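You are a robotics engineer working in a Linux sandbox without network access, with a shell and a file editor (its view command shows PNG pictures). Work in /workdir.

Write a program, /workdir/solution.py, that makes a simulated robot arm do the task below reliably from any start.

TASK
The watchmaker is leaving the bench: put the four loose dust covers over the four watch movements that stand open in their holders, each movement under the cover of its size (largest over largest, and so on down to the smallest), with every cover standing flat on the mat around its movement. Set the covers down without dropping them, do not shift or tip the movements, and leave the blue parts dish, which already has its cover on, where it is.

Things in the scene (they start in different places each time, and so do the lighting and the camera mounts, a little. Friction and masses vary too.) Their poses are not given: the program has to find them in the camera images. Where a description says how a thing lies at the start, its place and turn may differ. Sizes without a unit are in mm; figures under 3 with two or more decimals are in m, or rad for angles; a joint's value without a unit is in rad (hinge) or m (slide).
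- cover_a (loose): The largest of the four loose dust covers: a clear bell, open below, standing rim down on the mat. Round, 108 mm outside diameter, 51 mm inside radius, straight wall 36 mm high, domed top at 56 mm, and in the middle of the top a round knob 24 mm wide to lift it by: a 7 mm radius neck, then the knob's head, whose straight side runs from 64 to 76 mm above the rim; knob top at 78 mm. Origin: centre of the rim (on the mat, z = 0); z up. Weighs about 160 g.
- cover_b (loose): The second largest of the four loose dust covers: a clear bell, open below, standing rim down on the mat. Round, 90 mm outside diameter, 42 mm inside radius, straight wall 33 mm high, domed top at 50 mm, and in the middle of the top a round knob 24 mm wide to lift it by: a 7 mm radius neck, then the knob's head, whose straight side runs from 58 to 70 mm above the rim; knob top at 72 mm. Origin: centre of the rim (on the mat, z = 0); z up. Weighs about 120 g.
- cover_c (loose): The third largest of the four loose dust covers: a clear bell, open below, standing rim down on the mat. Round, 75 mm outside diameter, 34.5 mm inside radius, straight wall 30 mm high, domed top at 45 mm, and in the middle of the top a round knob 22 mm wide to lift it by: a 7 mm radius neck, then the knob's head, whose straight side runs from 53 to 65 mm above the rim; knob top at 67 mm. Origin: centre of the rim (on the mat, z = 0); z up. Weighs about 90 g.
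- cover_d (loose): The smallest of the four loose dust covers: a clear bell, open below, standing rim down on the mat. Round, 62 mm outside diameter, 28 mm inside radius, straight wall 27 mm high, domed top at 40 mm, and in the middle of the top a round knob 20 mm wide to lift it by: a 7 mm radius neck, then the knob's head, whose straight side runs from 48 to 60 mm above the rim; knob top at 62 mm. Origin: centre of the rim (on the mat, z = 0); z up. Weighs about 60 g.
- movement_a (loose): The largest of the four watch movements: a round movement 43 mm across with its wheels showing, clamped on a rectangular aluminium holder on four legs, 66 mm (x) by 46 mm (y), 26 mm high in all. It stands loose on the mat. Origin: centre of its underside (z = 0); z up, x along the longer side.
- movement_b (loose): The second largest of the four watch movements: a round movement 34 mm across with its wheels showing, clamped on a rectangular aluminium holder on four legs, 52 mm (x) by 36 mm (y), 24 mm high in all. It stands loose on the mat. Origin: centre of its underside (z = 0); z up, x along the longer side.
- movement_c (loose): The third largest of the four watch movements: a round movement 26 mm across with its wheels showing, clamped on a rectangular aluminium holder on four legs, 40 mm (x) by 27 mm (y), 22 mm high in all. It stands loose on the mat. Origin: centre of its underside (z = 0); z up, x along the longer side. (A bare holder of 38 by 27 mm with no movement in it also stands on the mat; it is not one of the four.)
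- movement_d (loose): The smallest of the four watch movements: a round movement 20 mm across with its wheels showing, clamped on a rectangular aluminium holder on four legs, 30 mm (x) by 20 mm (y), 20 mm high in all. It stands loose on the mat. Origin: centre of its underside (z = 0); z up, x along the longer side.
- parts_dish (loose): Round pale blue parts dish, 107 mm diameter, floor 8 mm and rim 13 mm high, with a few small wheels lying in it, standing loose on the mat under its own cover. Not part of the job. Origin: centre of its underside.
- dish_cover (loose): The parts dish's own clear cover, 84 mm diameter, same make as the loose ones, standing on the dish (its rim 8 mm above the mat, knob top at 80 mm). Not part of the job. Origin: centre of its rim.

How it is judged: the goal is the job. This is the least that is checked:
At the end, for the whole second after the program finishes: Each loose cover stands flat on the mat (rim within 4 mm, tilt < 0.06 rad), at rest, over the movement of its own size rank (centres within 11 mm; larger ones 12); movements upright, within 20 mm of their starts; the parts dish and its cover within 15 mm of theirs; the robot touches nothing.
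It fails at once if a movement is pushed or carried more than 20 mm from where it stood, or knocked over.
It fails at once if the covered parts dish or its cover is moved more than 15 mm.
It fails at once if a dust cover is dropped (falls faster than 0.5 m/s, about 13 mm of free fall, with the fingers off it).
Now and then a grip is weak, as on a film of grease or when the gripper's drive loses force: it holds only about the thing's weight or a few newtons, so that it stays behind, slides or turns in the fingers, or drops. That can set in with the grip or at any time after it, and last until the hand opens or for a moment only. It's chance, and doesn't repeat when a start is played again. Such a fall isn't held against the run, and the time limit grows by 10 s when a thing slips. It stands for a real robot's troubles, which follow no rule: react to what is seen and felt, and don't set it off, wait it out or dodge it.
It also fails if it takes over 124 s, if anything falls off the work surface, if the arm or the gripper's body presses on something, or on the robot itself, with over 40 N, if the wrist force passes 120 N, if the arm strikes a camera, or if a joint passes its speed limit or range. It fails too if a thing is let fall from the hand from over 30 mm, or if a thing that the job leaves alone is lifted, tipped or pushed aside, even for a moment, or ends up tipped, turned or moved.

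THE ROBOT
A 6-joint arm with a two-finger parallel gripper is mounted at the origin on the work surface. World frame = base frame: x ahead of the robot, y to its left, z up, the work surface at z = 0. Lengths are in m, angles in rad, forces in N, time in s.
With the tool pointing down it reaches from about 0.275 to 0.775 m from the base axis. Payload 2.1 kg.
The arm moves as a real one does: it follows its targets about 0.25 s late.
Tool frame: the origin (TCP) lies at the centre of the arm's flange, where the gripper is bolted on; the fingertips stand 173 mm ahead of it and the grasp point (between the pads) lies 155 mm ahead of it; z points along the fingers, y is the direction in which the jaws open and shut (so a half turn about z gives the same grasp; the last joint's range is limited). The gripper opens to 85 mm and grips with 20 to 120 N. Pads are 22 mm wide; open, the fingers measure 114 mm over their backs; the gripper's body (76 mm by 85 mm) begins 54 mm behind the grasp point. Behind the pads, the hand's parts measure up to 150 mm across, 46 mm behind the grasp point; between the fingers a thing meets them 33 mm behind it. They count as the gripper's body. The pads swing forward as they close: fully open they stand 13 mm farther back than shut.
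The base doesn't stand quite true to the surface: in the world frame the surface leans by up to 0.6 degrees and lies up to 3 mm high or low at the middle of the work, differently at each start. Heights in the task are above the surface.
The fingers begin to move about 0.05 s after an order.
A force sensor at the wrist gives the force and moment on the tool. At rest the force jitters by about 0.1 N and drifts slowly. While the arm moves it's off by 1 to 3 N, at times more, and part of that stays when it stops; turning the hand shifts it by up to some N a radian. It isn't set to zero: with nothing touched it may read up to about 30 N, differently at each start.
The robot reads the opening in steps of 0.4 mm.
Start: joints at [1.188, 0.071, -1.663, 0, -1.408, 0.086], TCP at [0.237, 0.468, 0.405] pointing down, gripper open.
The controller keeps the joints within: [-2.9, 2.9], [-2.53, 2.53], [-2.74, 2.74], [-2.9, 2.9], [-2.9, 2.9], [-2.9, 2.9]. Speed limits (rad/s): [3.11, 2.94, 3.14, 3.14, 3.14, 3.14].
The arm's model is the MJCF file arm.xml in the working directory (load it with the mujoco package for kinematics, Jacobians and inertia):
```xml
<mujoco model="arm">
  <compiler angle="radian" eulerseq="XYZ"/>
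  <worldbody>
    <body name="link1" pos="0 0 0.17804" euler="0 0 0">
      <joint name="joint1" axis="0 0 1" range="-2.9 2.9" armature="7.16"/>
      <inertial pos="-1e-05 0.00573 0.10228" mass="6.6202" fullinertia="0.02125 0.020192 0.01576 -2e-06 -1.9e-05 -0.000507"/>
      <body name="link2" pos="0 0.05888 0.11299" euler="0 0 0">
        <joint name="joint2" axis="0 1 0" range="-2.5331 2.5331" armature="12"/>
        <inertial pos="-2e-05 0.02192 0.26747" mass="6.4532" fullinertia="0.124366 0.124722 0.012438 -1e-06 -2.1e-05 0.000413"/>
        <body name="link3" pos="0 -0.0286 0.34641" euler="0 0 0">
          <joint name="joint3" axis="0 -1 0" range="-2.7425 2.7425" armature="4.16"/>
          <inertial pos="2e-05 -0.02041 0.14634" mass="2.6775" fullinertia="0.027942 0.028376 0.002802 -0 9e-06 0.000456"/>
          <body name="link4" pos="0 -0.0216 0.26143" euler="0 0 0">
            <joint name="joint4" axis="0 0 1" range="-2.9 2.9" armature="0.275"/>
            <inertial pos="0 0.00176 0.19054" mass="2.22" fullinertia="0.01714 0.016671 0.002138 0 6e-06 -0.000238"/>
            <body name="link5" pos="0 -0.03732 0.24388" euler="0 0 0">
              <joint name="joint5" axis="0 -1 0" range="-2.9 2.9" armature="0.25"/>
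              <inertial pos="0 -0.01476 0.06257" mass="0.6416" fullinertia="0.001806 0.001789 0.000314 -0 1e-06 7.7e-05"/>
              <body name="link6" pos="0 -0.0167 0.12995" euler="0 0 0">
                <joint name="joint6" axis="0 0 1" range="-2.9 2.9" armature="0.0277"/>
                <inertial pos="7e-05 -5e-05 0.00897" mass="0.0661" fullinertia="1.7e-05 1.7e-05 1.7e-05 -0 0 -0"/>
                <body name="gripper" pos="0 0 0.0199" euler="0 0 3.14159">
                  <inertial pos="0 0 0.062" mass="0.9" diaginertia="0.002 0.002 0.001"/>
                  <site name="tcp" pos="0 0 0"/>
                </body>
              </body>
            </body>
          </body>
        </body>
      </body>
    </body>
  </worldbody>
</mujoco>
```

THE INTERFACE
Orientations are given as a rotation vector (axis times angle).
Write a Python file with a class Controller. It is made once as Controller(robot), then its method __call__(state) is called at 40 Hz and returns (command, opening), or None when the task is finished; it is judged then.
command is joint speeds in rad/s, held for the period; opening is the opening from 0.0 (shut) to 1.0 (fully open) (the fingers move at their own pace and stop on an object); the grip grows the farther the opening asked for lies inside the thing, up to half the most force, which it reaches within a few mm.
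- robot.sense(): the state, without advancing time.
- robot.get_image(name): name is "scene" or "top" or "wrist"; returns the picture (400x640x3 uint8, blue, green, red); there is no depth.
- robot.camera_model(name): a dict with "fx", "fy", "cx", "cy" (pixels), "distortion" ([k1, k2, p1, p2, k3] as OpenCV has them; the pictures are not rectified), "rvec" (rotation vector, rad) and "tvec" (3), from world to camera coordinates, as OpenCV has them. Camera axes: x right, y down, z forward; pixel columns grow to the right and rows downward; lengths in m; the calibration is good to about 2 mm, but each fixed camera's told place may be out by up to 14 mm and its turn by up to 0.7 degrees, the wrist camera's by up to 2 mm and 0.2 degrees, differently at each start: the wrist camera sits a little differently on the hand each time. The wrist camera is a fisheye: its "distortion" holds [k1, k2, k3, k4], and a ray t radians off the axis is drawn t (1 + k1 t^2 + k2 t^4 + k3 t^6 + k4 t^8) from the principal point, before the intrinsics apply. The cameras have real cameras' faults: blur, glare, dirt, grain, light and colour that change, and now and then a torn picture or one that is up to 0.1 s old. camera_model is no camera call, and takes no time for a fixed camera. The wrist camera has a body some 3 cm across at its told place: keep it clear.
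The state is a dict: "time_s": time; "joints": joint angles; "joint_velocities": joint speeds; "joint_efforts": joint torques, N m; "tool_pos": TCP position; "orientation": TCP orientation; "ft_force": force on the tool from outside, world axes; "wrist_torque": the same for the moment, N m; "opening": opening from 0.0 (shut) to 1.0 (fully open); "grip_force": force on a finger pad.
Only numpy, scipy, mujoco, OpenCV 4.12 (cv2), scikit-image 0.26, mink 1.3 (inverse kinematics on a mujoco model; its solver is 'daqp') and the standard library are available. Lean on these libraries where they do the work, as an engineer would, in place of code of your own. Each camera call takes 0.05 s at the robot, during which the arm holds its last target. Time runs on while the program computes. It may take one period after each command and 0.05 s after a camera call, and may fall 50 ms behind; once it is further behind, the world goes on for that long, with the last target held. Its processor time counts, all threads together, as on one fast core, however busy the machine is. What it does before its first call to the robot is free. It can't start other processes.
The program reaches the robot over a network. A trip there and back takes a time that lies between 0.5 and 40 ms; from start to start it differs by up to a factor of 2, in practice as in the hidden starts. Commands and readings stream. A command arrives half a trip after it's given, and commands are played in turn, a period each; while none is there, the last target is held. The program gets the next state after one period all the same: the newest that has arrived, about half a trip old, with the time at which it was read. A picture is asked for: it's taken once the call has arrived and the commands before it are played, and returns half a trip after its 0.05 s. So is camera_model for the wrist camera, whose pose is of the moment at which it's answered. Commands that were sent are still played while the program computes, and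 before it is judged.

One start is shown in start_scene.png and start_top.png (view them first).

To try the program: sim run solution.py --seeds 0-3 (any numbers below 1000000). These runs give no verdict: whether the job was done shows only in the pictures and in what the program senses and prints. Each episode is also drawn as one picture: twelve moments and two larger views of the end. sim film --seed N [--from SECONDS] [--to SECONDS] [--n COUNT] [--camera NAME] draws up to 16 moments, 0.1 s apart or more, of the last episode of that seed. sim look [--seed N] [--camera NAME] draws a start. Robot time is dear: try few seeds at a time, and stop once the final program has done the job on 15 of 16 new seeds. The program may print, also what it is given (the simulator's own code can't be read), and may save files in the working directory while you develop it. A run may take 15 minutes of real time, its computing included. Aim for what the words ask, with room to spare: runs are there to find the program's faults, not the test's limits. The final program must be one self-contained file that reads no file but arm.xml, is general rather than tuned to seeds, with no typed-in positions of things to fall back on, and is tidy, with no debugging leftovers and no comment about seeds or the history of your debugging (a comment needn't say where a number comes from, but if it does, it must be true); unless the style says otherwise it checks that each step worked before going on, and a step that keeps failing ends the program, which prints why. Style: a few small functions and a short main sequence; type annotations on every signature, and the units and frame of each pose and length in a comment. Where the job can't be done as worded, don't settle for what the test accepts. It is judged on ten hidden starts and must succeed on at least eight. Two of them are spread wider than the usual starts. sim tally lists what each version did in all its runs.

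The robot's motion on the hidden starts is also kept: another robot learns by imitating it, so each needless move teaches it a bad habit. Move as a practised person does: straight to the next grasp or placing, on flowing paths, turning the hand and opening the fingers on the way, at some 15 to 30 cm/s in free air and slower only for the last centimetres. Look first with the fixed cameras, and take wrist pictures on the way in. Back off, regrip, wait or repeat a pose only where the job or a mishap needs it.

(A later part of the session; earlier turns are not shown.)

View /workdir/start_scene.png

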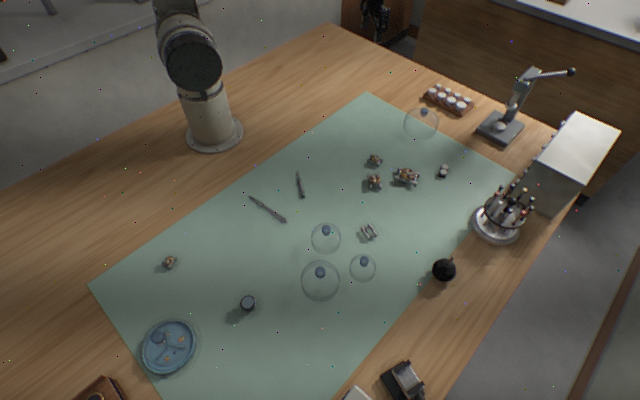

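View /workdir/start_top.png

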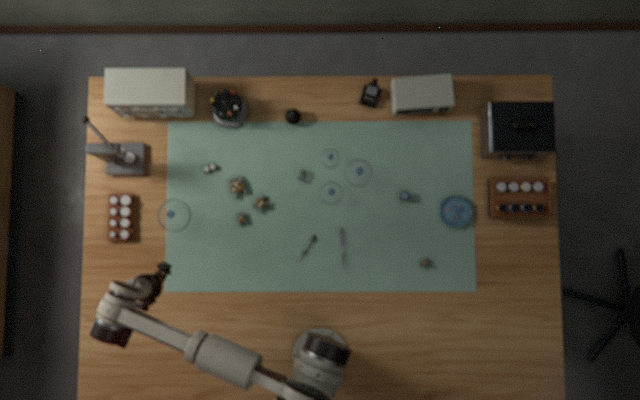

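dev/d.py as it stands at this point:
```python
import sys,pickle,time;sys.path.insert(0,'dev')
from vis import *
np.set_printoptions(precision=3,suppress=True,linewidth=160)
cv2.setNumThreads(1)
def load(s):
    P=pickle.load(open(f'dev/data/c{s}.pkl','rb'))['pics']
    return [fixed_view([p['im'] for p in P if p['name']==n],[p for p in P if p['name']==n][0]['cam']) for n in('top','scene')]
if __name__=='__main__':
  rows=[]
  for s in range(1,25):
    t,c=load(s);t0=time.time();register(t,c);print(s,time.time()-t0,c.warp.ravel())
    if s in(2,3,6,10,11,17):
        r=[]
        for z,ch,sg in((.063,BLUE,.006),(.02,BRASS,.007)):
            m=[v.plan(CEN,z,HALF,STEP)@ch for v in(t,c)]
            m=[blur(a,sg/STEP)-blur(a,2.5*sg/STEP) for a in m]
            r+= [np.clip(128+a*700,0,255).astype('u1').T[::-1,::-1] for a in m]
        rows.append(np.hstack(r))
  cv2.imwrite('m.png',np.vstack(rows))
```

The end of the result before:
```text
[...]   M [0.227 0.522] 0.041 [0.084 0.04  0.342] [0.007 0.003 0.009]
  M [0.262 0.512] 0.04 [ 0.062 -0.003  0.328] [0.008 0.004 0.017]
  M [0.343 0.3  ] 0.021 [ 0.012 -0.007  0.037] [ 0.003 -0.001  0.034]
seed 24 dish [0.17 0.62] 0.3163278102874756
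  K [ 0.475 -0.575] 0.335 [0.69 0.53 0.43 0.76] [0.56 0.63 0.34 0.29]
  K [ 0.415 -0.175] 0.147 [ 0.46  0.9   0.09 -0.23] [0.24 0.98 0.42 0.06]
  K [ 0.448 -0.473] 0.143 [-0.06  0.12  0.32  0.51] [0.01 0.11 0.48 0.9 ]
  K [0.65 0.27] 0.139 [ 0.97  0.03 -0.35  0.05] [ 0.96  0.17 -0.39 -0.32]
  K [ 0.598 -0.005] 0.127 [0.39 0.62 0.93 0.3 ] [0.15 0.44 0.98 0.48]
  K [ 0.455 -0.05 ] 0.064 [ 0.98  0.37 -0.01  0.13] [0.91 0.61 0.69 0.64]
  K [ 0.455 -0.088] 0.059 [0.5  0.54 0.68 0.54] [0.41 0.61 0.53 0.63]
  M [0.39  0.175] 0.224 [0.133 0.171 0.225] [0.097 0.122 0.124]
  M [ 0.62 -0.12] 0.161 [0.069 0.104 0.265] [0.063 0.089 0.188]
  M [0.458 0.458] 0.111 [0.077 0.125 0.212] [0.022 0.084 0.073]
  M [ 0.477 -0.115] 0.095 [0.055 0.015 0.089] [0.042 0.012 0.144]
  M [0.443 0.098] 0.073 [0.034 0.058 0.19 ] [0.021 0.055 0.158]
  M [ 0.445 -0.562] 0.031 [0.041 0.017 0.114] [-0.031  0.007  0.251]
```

```bash
cd /workdir/dev; sed -i 's/,71)/,111)/g' vis.py; cat > f.py <<'E'
from d import *
def peaks(m):
    ij=peak_local_max(m,min_distance=10,exclude_border=False)
    return ij,CEN+STEP*(ij[:,::-1]-np.array(m.shape[::-1])//2)
crops=[]
for s in range(1,25):
    V=load(s);register(*V)
    raw=[v.plan(CEN,.02,HALF,STEP) for v in V]
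    lo=[foreground(a) for a in raw]
    reach=lambda p:np.linalg.norm(p)<.79 and abs(p[1])<.56 and .2<p[0]<.77
    dish=[p for p in peaks(blur(sum(raw)@BLUE,10))[1] if reach(p)][0]
    ok=lambda p:np.linalg.norm(p-dish)>.075 and reach(p)
    f=.65*lo[0]+.35*lo[1]
    ym=blur(f@(YELLOW+.5*RED),3)
    K=cv2.getStructuringElement(cv2.MORPH_ELLIPSE,(27,27)).astype('f4');K/=K.sum()
    mass=[cv2.filter2D(a@(YELLOW+RED),-1,K) for a in lo]
    print('seed',s,dish)
    L=[(tuple(i),p) for i,p in zip(*peaks(ym)) if ok(p)][:6]
    for i,p in L: print('  ',p,ym[i].round(3),blur(f@YELLOW,3)[i].round(3),[round(float(m[i]),3) for m in mass])
    M=sorted(L[:4],key=lambda t:-(.65*mass[0]+.35*mass[1])[t[0]])
    for r,(i,p) in enumerate(M):
        c=np.exp(V[1].plan(p,.012,.096,.001))-8;c=np.clip(c*170/np.median(c),0,255).astype('u1')[:192,:192].copy()
        cv2.circle(c,(96,96),int(COVER_RADIUS[r]*1000),(0,0,255))
        for r2,(_,q) in enumerate(M):
            if r2!=r: cv2.circle(c,tuple(int(a) for a in 96+(q-p)*1000),int(COVER_RADIUS[r2]*1000),(255,0,0))
        cv2.putText(c,f'{s}{"abcd"[r]}',(3,15),0,.5,(0,0,0));crops.append(c)
crops+=[crops[0]*0]*4
cv2.imwrite('../m.png',np.vstack([np.hstack(crops[i:i+10]) for i in range(0,100,10)]))
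E
python f.py
```

View /workdir/m.png

```text
seed 1 [0.52  0.443]
   [0.52  0.335] 0.462 0.348 [0.282, 0.339]
   [ 0.68  -0.133] 0.249 0.171 [0.039, 0.082]
   [0.625 0.052] 0.213 0.133 [0.076, 0.076]
   [ 0.355 -0.265] 0.16 0.092 [0.039, 0.053]
   [ 0.372 -0.537] 0.098 0.058 [0.04, 0.053]
   [ 0.583 -0.532] 0.082 0.049 [0.069, 0.071]
seed 2 [ 0.665 -0.24 ]
   [0.652 0.09 ] 0.422 0.295 [0.266, 0.197]
   [0.59 0.37] 0.319 0.207 [0.168, 0.097]
   [ 0.545 -0.193] 0.277 0.177 [0.123, 0.103]
   [0.455 0.155] 0.165 0.105 [0.054, 0.035]
   [0.58 0.03] 0.048 0.01 [0.033, 0.032]
   [ 0.517 -0.525] 0.046 0.033 [0.016, 0.041]
seed 3 [ 0.605 -0.25 ]
   [ 0.417 -0.15 ] 0.351 0.238 [0.154, 0.152]
   [0.385 0.367] 0.177 0.118 [0.059, 0.063]
   [0.207 0.522] 0.174 0.117 [0.14, 0.012]
   [0.415 0.083] 0.147 0.109 [0.029, 0.035]
   [0.552 0.445] 0.117 0.07 [0.064, -0.01]
   [ 0.515 -0.245] 0.061 0.049 [0.013, 0.013]
seed 4 [0.338 0.263]
   [ 0.49  -0.367] 0.401 0.269 [0.238, 0.241]
   [0.443 0.16 ] 0.344 0.24 [0.163, 0.143]
   [ 0.362 -0.217] 0.245 0.144 [0.089, 0.094]
   [0.225 0.54 ] 0.233 0.191 [0.144, 0.008]
   [0.55  0.422] 0.097 0.073 [0.028, -0.012]
   [0.422 0.3  ] 0.082 0.069 [0.047, 0.039]
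seed 5 [0.335 0.273]
   [ 0.51 -0.31] 0.403 0.279 [0.23, 0.242]
   [0.608 0.27 ] 0.293 0.19 [0.127, 0.131]
   [ 0.412 -0.21 ] 0.234 0.14 [0.084, 0.078]
   [ 0.537 -0.015] 0.16 0.098 [0.039, 0.035]
   [0.542 0.545] 0.059 0.049 [0.038, 0.006]
   [0.472 0.253] 0.054 0.054 [-0.004, -0.011]
seed 6 [ 0.595 -0.265]
   [0.38  0.357] 0.352 0.235 [0.242, 0.118]
   [0.613 0.295] 0.323 0.206 [0.167, 0.123]
   [ 0.5   -0.185] 0.22 0.126 [0.086, 0.07]
   [ 0.367 -0.362] 0.181 0.105 [0.055, 0.041]
   [ 0.502 -0.265] 0.115 0.081 [0.071, 0.069]
   [0.272 0.527] 0.081 0.046 [-0.04, 0.003]
seed 7 [ 0.46 -0.06]
   [0.475 0.16 ] 0.386 0.267 [0.265, 0.16]
   [ 0.425 -0.195] 0.264 0.178 [0.101, 0.099]
   [0.578 0.333] 0.138 0.082 [0.042, 0.035]
   [0.46  0.475] 0.082 0.048 [-0.017, -0.057]
   [ 0.31  -0.555] 0.052 0.039 [0.048, 0.03]
   [0.55  0.208] 0.052 0.005 [0.037, 0.025]
seed 8 [0.522 0.422]
   [ 0.525 -0.068] 0.345 0.228 [0.149, 0.137]
   [ 0.44  -0.405] 0.32 0.227 [0.144, 0.162]
   [0.38  0.233] 0.204 0.125 [0.071, 0.059]
   [ 0.613 -0.175] 0.17 0.095 [0.044, 0.049]
   [0.21 0.53] 0.124 0.065 [0.063, -0.011]
   [0.517 0.26 ] 0.074 0.029 [0.047, 0.007]
seed 9 [ 0.522 -0.05 ]
   [ 0.635 -0.173] 0.252 0.16 [0.097, 0.095]
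   [ 0.295 -0.328] 0.251 0.197 [0.091, 0.042]
   [0.49  0.415] 0.243 0.157 [0.121, 0.103]
   [0.603 0.28 ] 0.138 0.085 [0.032, 0.044]
   [0.617 0.045] 0.056 0.012 [0.033, 0.047]
   [ 0.305 -0.55 ] 0.045 0.037 [0.039, 0.031]
seed 10 [ 0.655 -0.028]
   [0.647 0.135] 0.369 0.257 [0.256, 0.126]
   [0.535 0.22 ] 0.328 0.216 [0.156, 0.105]
   [0.328 0.292] 0.242 0.147 [0.086, 0.07]
   [ 0.43  -0.115] 0.193 0.116 [0.052, 0.062]
   [0.422 0.552] 0.064 0.021 [0.015, -0.009]
   [ 0.217 -0.532] 0.064 0.041 [0.028, 0.013]
seed 11 [0.718 0.217]
   [ 0.527 -0.223] 0.374 0.253 [0.204, 0.236]
   [ 0.487 -0.11 ] 0.272 0.174 [0.12, 0.13]
   [ 0.405 -0.375] 0.217 0.129 [0.074, 0.097]
   [ 0.65  -0.015] 0.144 0.085 [0.033, 0.04]
   [ 0.467 -0.295] 0.066 0.02 [0.035, 0.036]
   [0.4   0.537] 0.039 0.024 [0.014, 0.034]
seed 12 [0.333 0.258]
   [ 0.552 -0.31 ] 0.396 0.276 [0.22, 0.223]
   [ 0.575 -0.393] 0.241 0.169 [0.039, 0.085]
   [0.55  0.065] 0.235 0.15 [0.096, 0.053]
   [0.527 0.323] 0.156 0.096 [0.048, 0.03]
   [0.448 0.297] 0.054 0.042 [0.031, 0.05]
   [ 0.252 -0.547] 0.045 0.035 [0.03, 0.04]
seed 13 [ 0.65  -0.185]
   [0.427 0.155] 0.326 0.218 [0.151, 0.146]
   [0.52 0.45] 0.261 0.187 [0.134, 0.001]
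   [ 0.703 -0.02 ] 0.21 0.131 [0.072, 0.083]
   [ 0.497 -0.408] 0.145 0.084 [0.043, 0.034]
   [ 0.52  -0.225] 0.06 0.008 [0.037, 0.042]
   [0.378 0.55 ] 0.056 0.029 [0.039, 0.006]
seed 14 [0.532 0.427]
   [0.547 0.045] 0.417 0.291 [0.237, 0.208]
   [ 0.417 -0.247] 0.332 0.215 [0.154, 0.145]
   [ 0.378 -0.36 ] 0.263 0.162 [0.086, 0.09]
   [0.482 0.15 ] 0.151 0.093 [0.041, 0.04]
   [ 0.33 -0.54] 0.06 0.046 [0.049, 0.047]
   [ 0.5   -0.253] 0.057 0.006 [0.035, 0.037]
seed 15 [0.427 0.13 ]
   [ 0.448 -0.242] 0.398 0.269 [0.236, 0.243]
   [0.412 0.315] 0.295 0.183 [0.156, 0.143]
   [ 0.695 -0.158] 0.225 0.137 [0.088, 0.076]
   [ 0.605 -0.333] 0.177 0.105 [0.054, 0.048]
   [ 0.555 -0.55 ] 0.065 0.039 [0.045, 0.015]
   [ 0.522 -0.215] 0.056 -0.001 [0.032, 0.042]
seed 16 [0.467 0.39 ]
   [ 0.397 -0.385] 0.382 0.262 [0.249, 0.192]
   [ 0.47  -0.415] 0.315 0.212 [0.159, 0.122]
   [0.38  0.253] 0.258 0.163 [0.107, 0.076]
   [0.395 0.155] 0.147 0.081 [0.048, 0.044]
   [0.507 0.535] 0.08 0.04 [0.046, 0.012]
   [0.42  0.535] 0.06 0.027 [0.057, 0.046]
seed 17 [ 0.46 -0.43]
   [ 0.56  -0.302] 0.415 0.285 [0.217, 0.218]
   [0.645 0.02 ] 0.307 0.198 [0.143, 0.123]
   [0.565 0.323] 0.22 0.132 [0.087, 0.042]
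   [ 0.552 -0.55 ] 0.096 0.058 [0.069, 0.061]
   [ 0.502 -0.55 ] 0.096 0.037 [0.067, 0.108]
   [0.507 0.285] 0.054 0.015 [0.035, 0.002]
seed 18 [0.623 0.233]
   [0.472 0.185] 0.3 0.195 [0.139, 0.127]
   [0.387 0.422] 0.292 0.21 [0.189, 0.091]
   [ 0.41  -0.288] 0.259 0.158 [0.091, 0.086]
   [0.56  0.545] 0.254 0.19 [0.167, 0.044]
   [0.575 0.395] 0.136 0.082 [0.03, 0.045]
   [0.59  0.107] 0.052 0.015 [0.027, 0.032]
seed 19 [ 0.49  -0.422]
   [ 0.378 -0.333] 0.416 0.281 [0.252, 0.246]
   [0.542 0.212] 0.294 0.191 [0.143, 0.124]
   [0.487 0.028] 0.23 0.141 [0.079, 0.088]
   [ 0.637 -0.055] 0.158 0.096 [0.042, 0.041]
   [0.635 0.265] 0.046 0.004 [0.034, 0.026]
   [ 0.315 -0.545] 0.04 0.031 [0.032, 0.023]
seed 20 [0.63  0.185]
   [ 0.492 -0.217] 0.407 0.269 [0.247, 0.238]
   [0.42 0.33] 0.302 0.192 [0.153, 0.091]
   [0.435 0.015] 0.157 0.092 [0.044, 0.046]
   [ 0.46  -0.323] 0.059 0.002 [0.036, 0.041]
   [0.397 0.515] 0.035 0.017 [0.036, 0.016]
   [0.35  0.512] 0.034 0.016 [0.03, 0.02]
seed 21 [ 0.49  -0.393]
   [0.54  0.037] 0.352 0.235 [0.293, 0.065]
   [ 0.532 -0.13 ] 0.29 0.188 [0.162, 0.105]
   [0.387 0.355] 0.226 0.14 [0.1, 0.049]
   [ 0.43 -0.29] 0.168 0.1 [0.059, 0.043]
   [ 0.53  -0.283] 0.073 0.068 [0.012, -0.003]
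   [ 0.323 -0.535] 0.044 0.03 [0.052, 0.017]
seed 22 [ 0.467 -0.47 ]
   [ 0.5   -0.318] 0.381 0.263 [0.194, 0.212]
   [ 0.58  -0.022] 0.327 0.221 [0.131, 0.119]
   [ 0.417 -0.54 ] 0.228 0.193 [0.144, 0.078]
   [0.448 0.328] 0.199 0.121 [0.065, 0.038]
   [ 0.417 -0.338] 0.135 0.088 [0.031, 0.03]
   [0.4   0.535] 0.068 0.029 [0.067, -0.015]
seed 23 [0.343 0.238]
   [0.547 0.115] 0.334 0.236 [0.235, 0.146]
   [0.62  0.003] 0.307 0.204 [0.151, 0.112]
   [ 0.583 -0.35 ] 0.25 0.15 [0.088, 0.082]
   [0.242 0.525] 0.167 0.142 [0.116, 0.017]
   [0.453 0.46 ] 0.051 0.034 [0.017, -0.029]
   [0.307 0.14 ] 0.046 0.038 [0.018, 0.016]
seed 24 [ 0.465 -0.052]
   [0.39  0.175] 0.358 0.238 [0.224, 0.168]
   [ 0.62 -0.12] 0.27 0.166 [0.097, 0.083]
   [0.458 0.46 ] 0.229 0.139 [0.113, 0.062]
   [0.443 0.098] 0.148 0.081 [0.05, 0.042]
   [ 0.527 -0.542] 0.124 0.081 [0.096, 0.09]
   [ 0.287 -0.55 ] 0.062 0.045 [0.055, 0.042]
```

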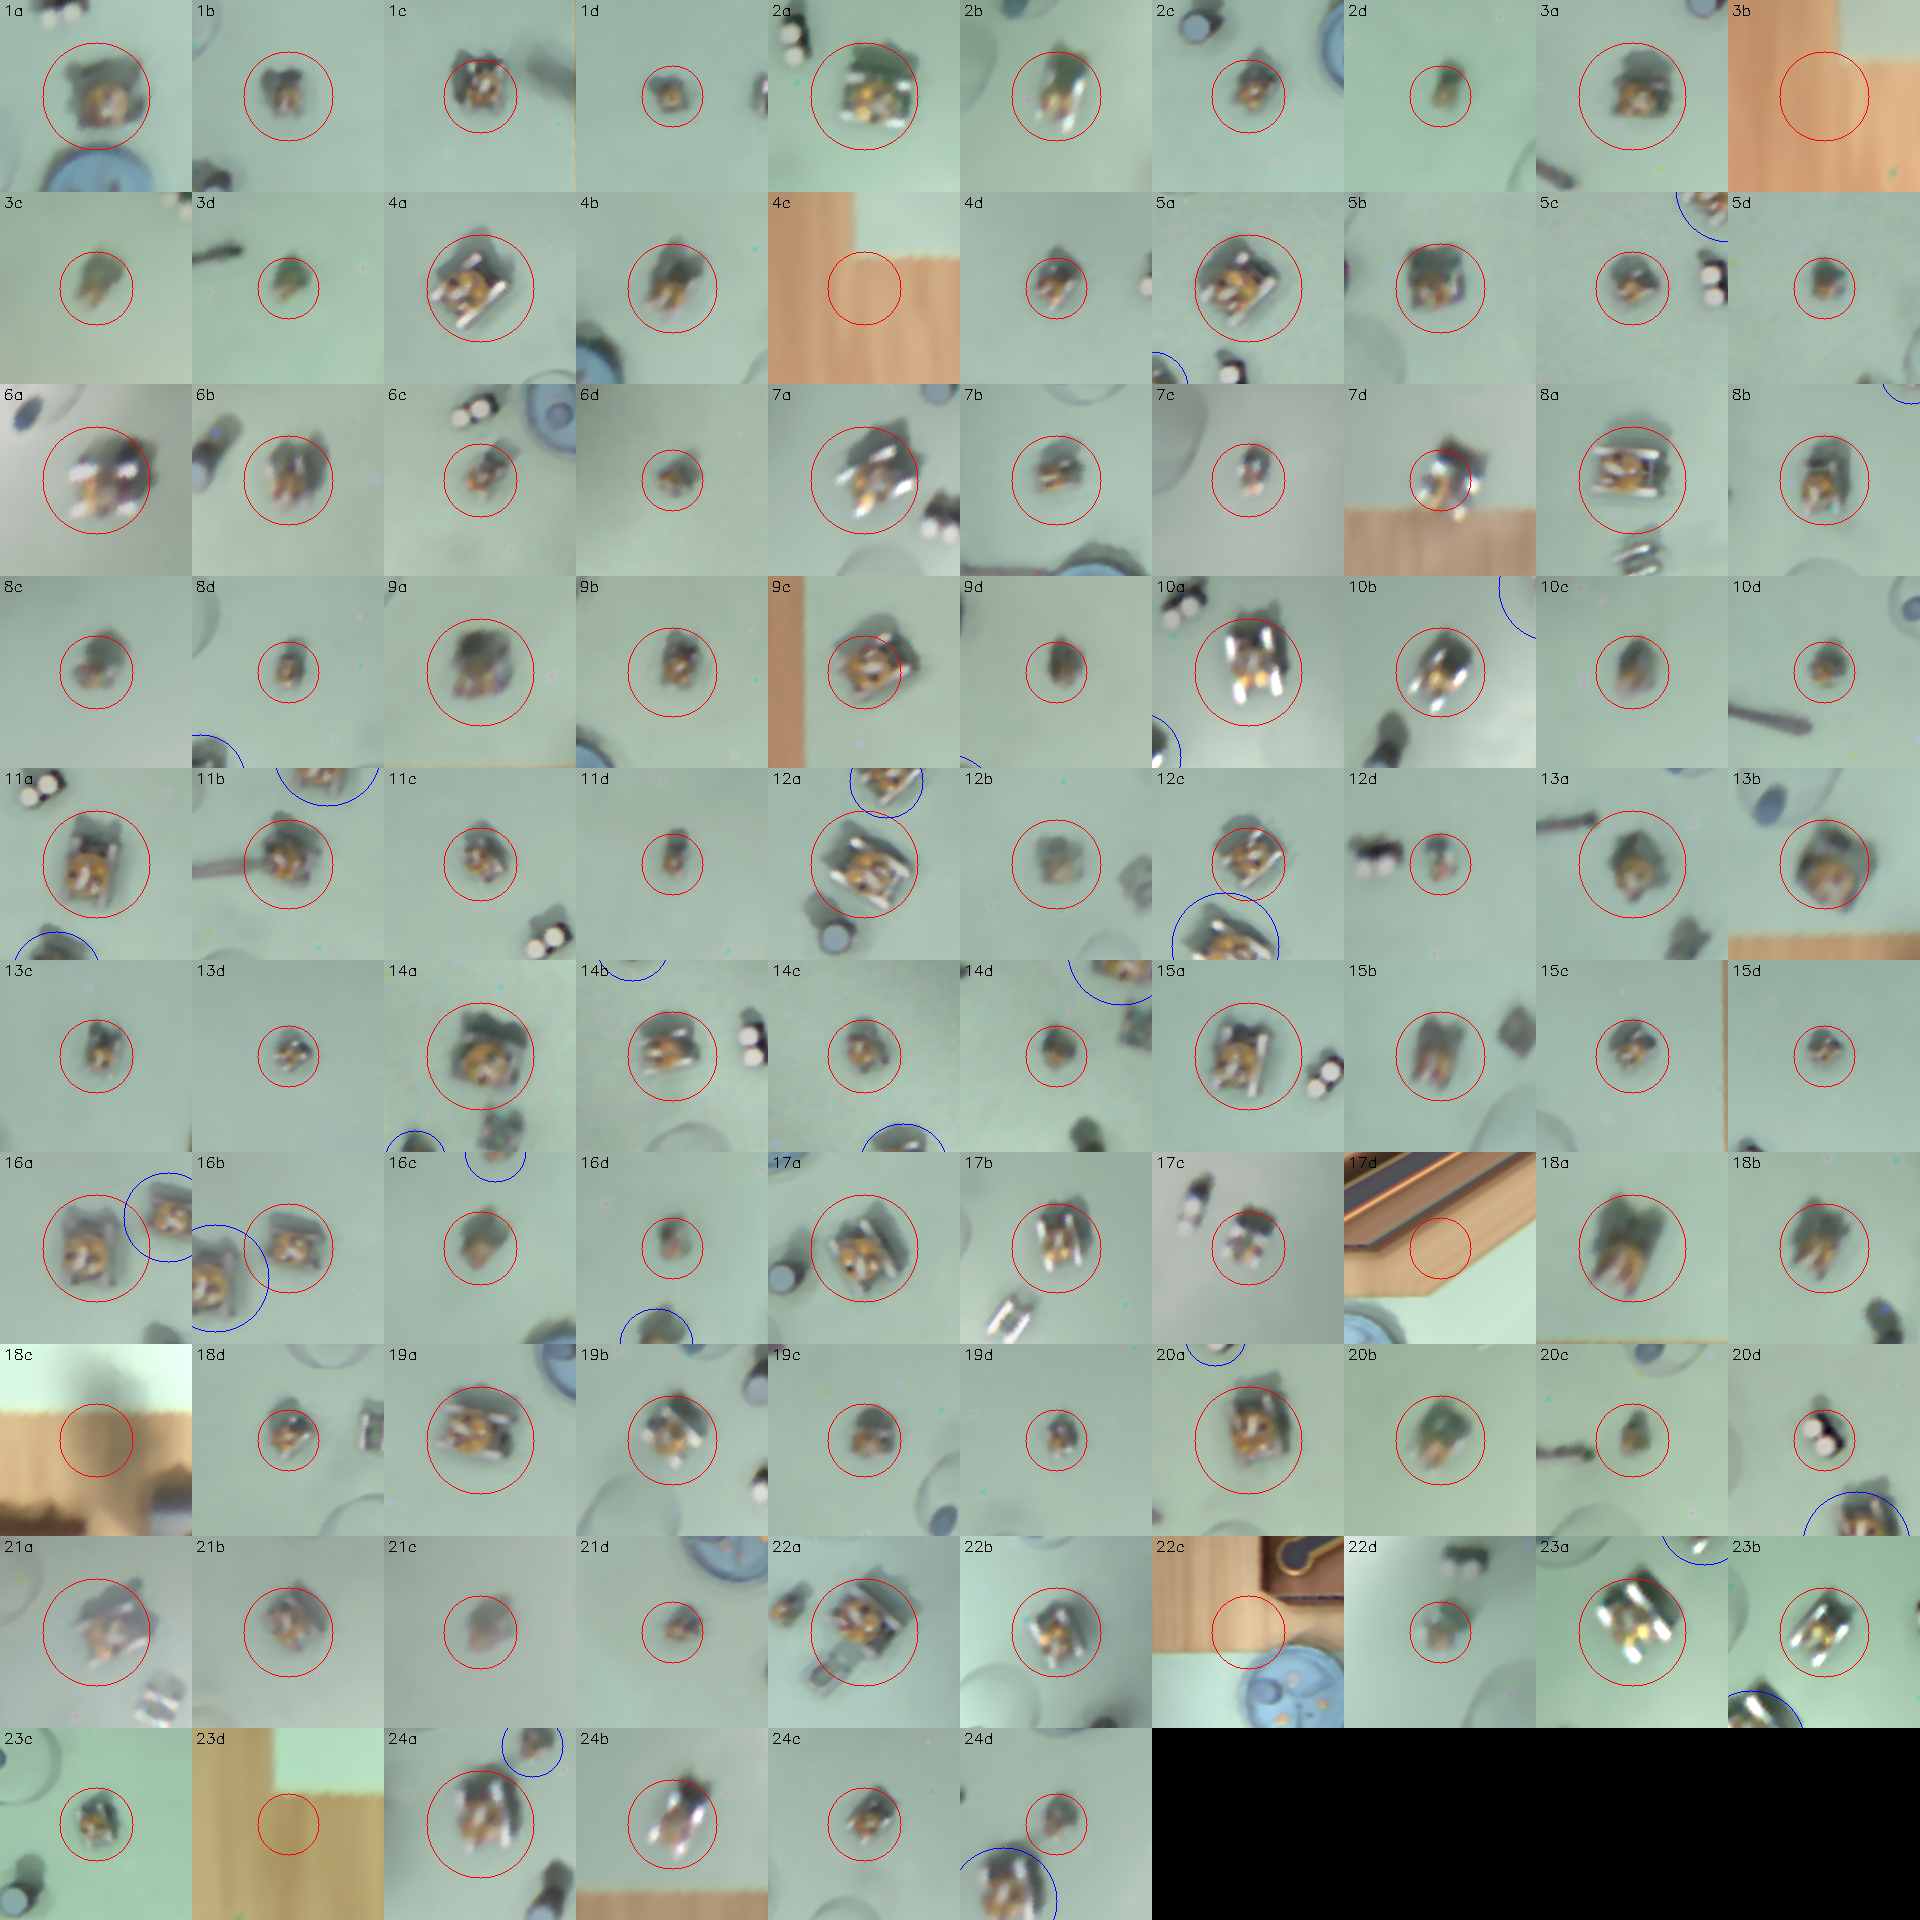

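View /workdir/o3.png

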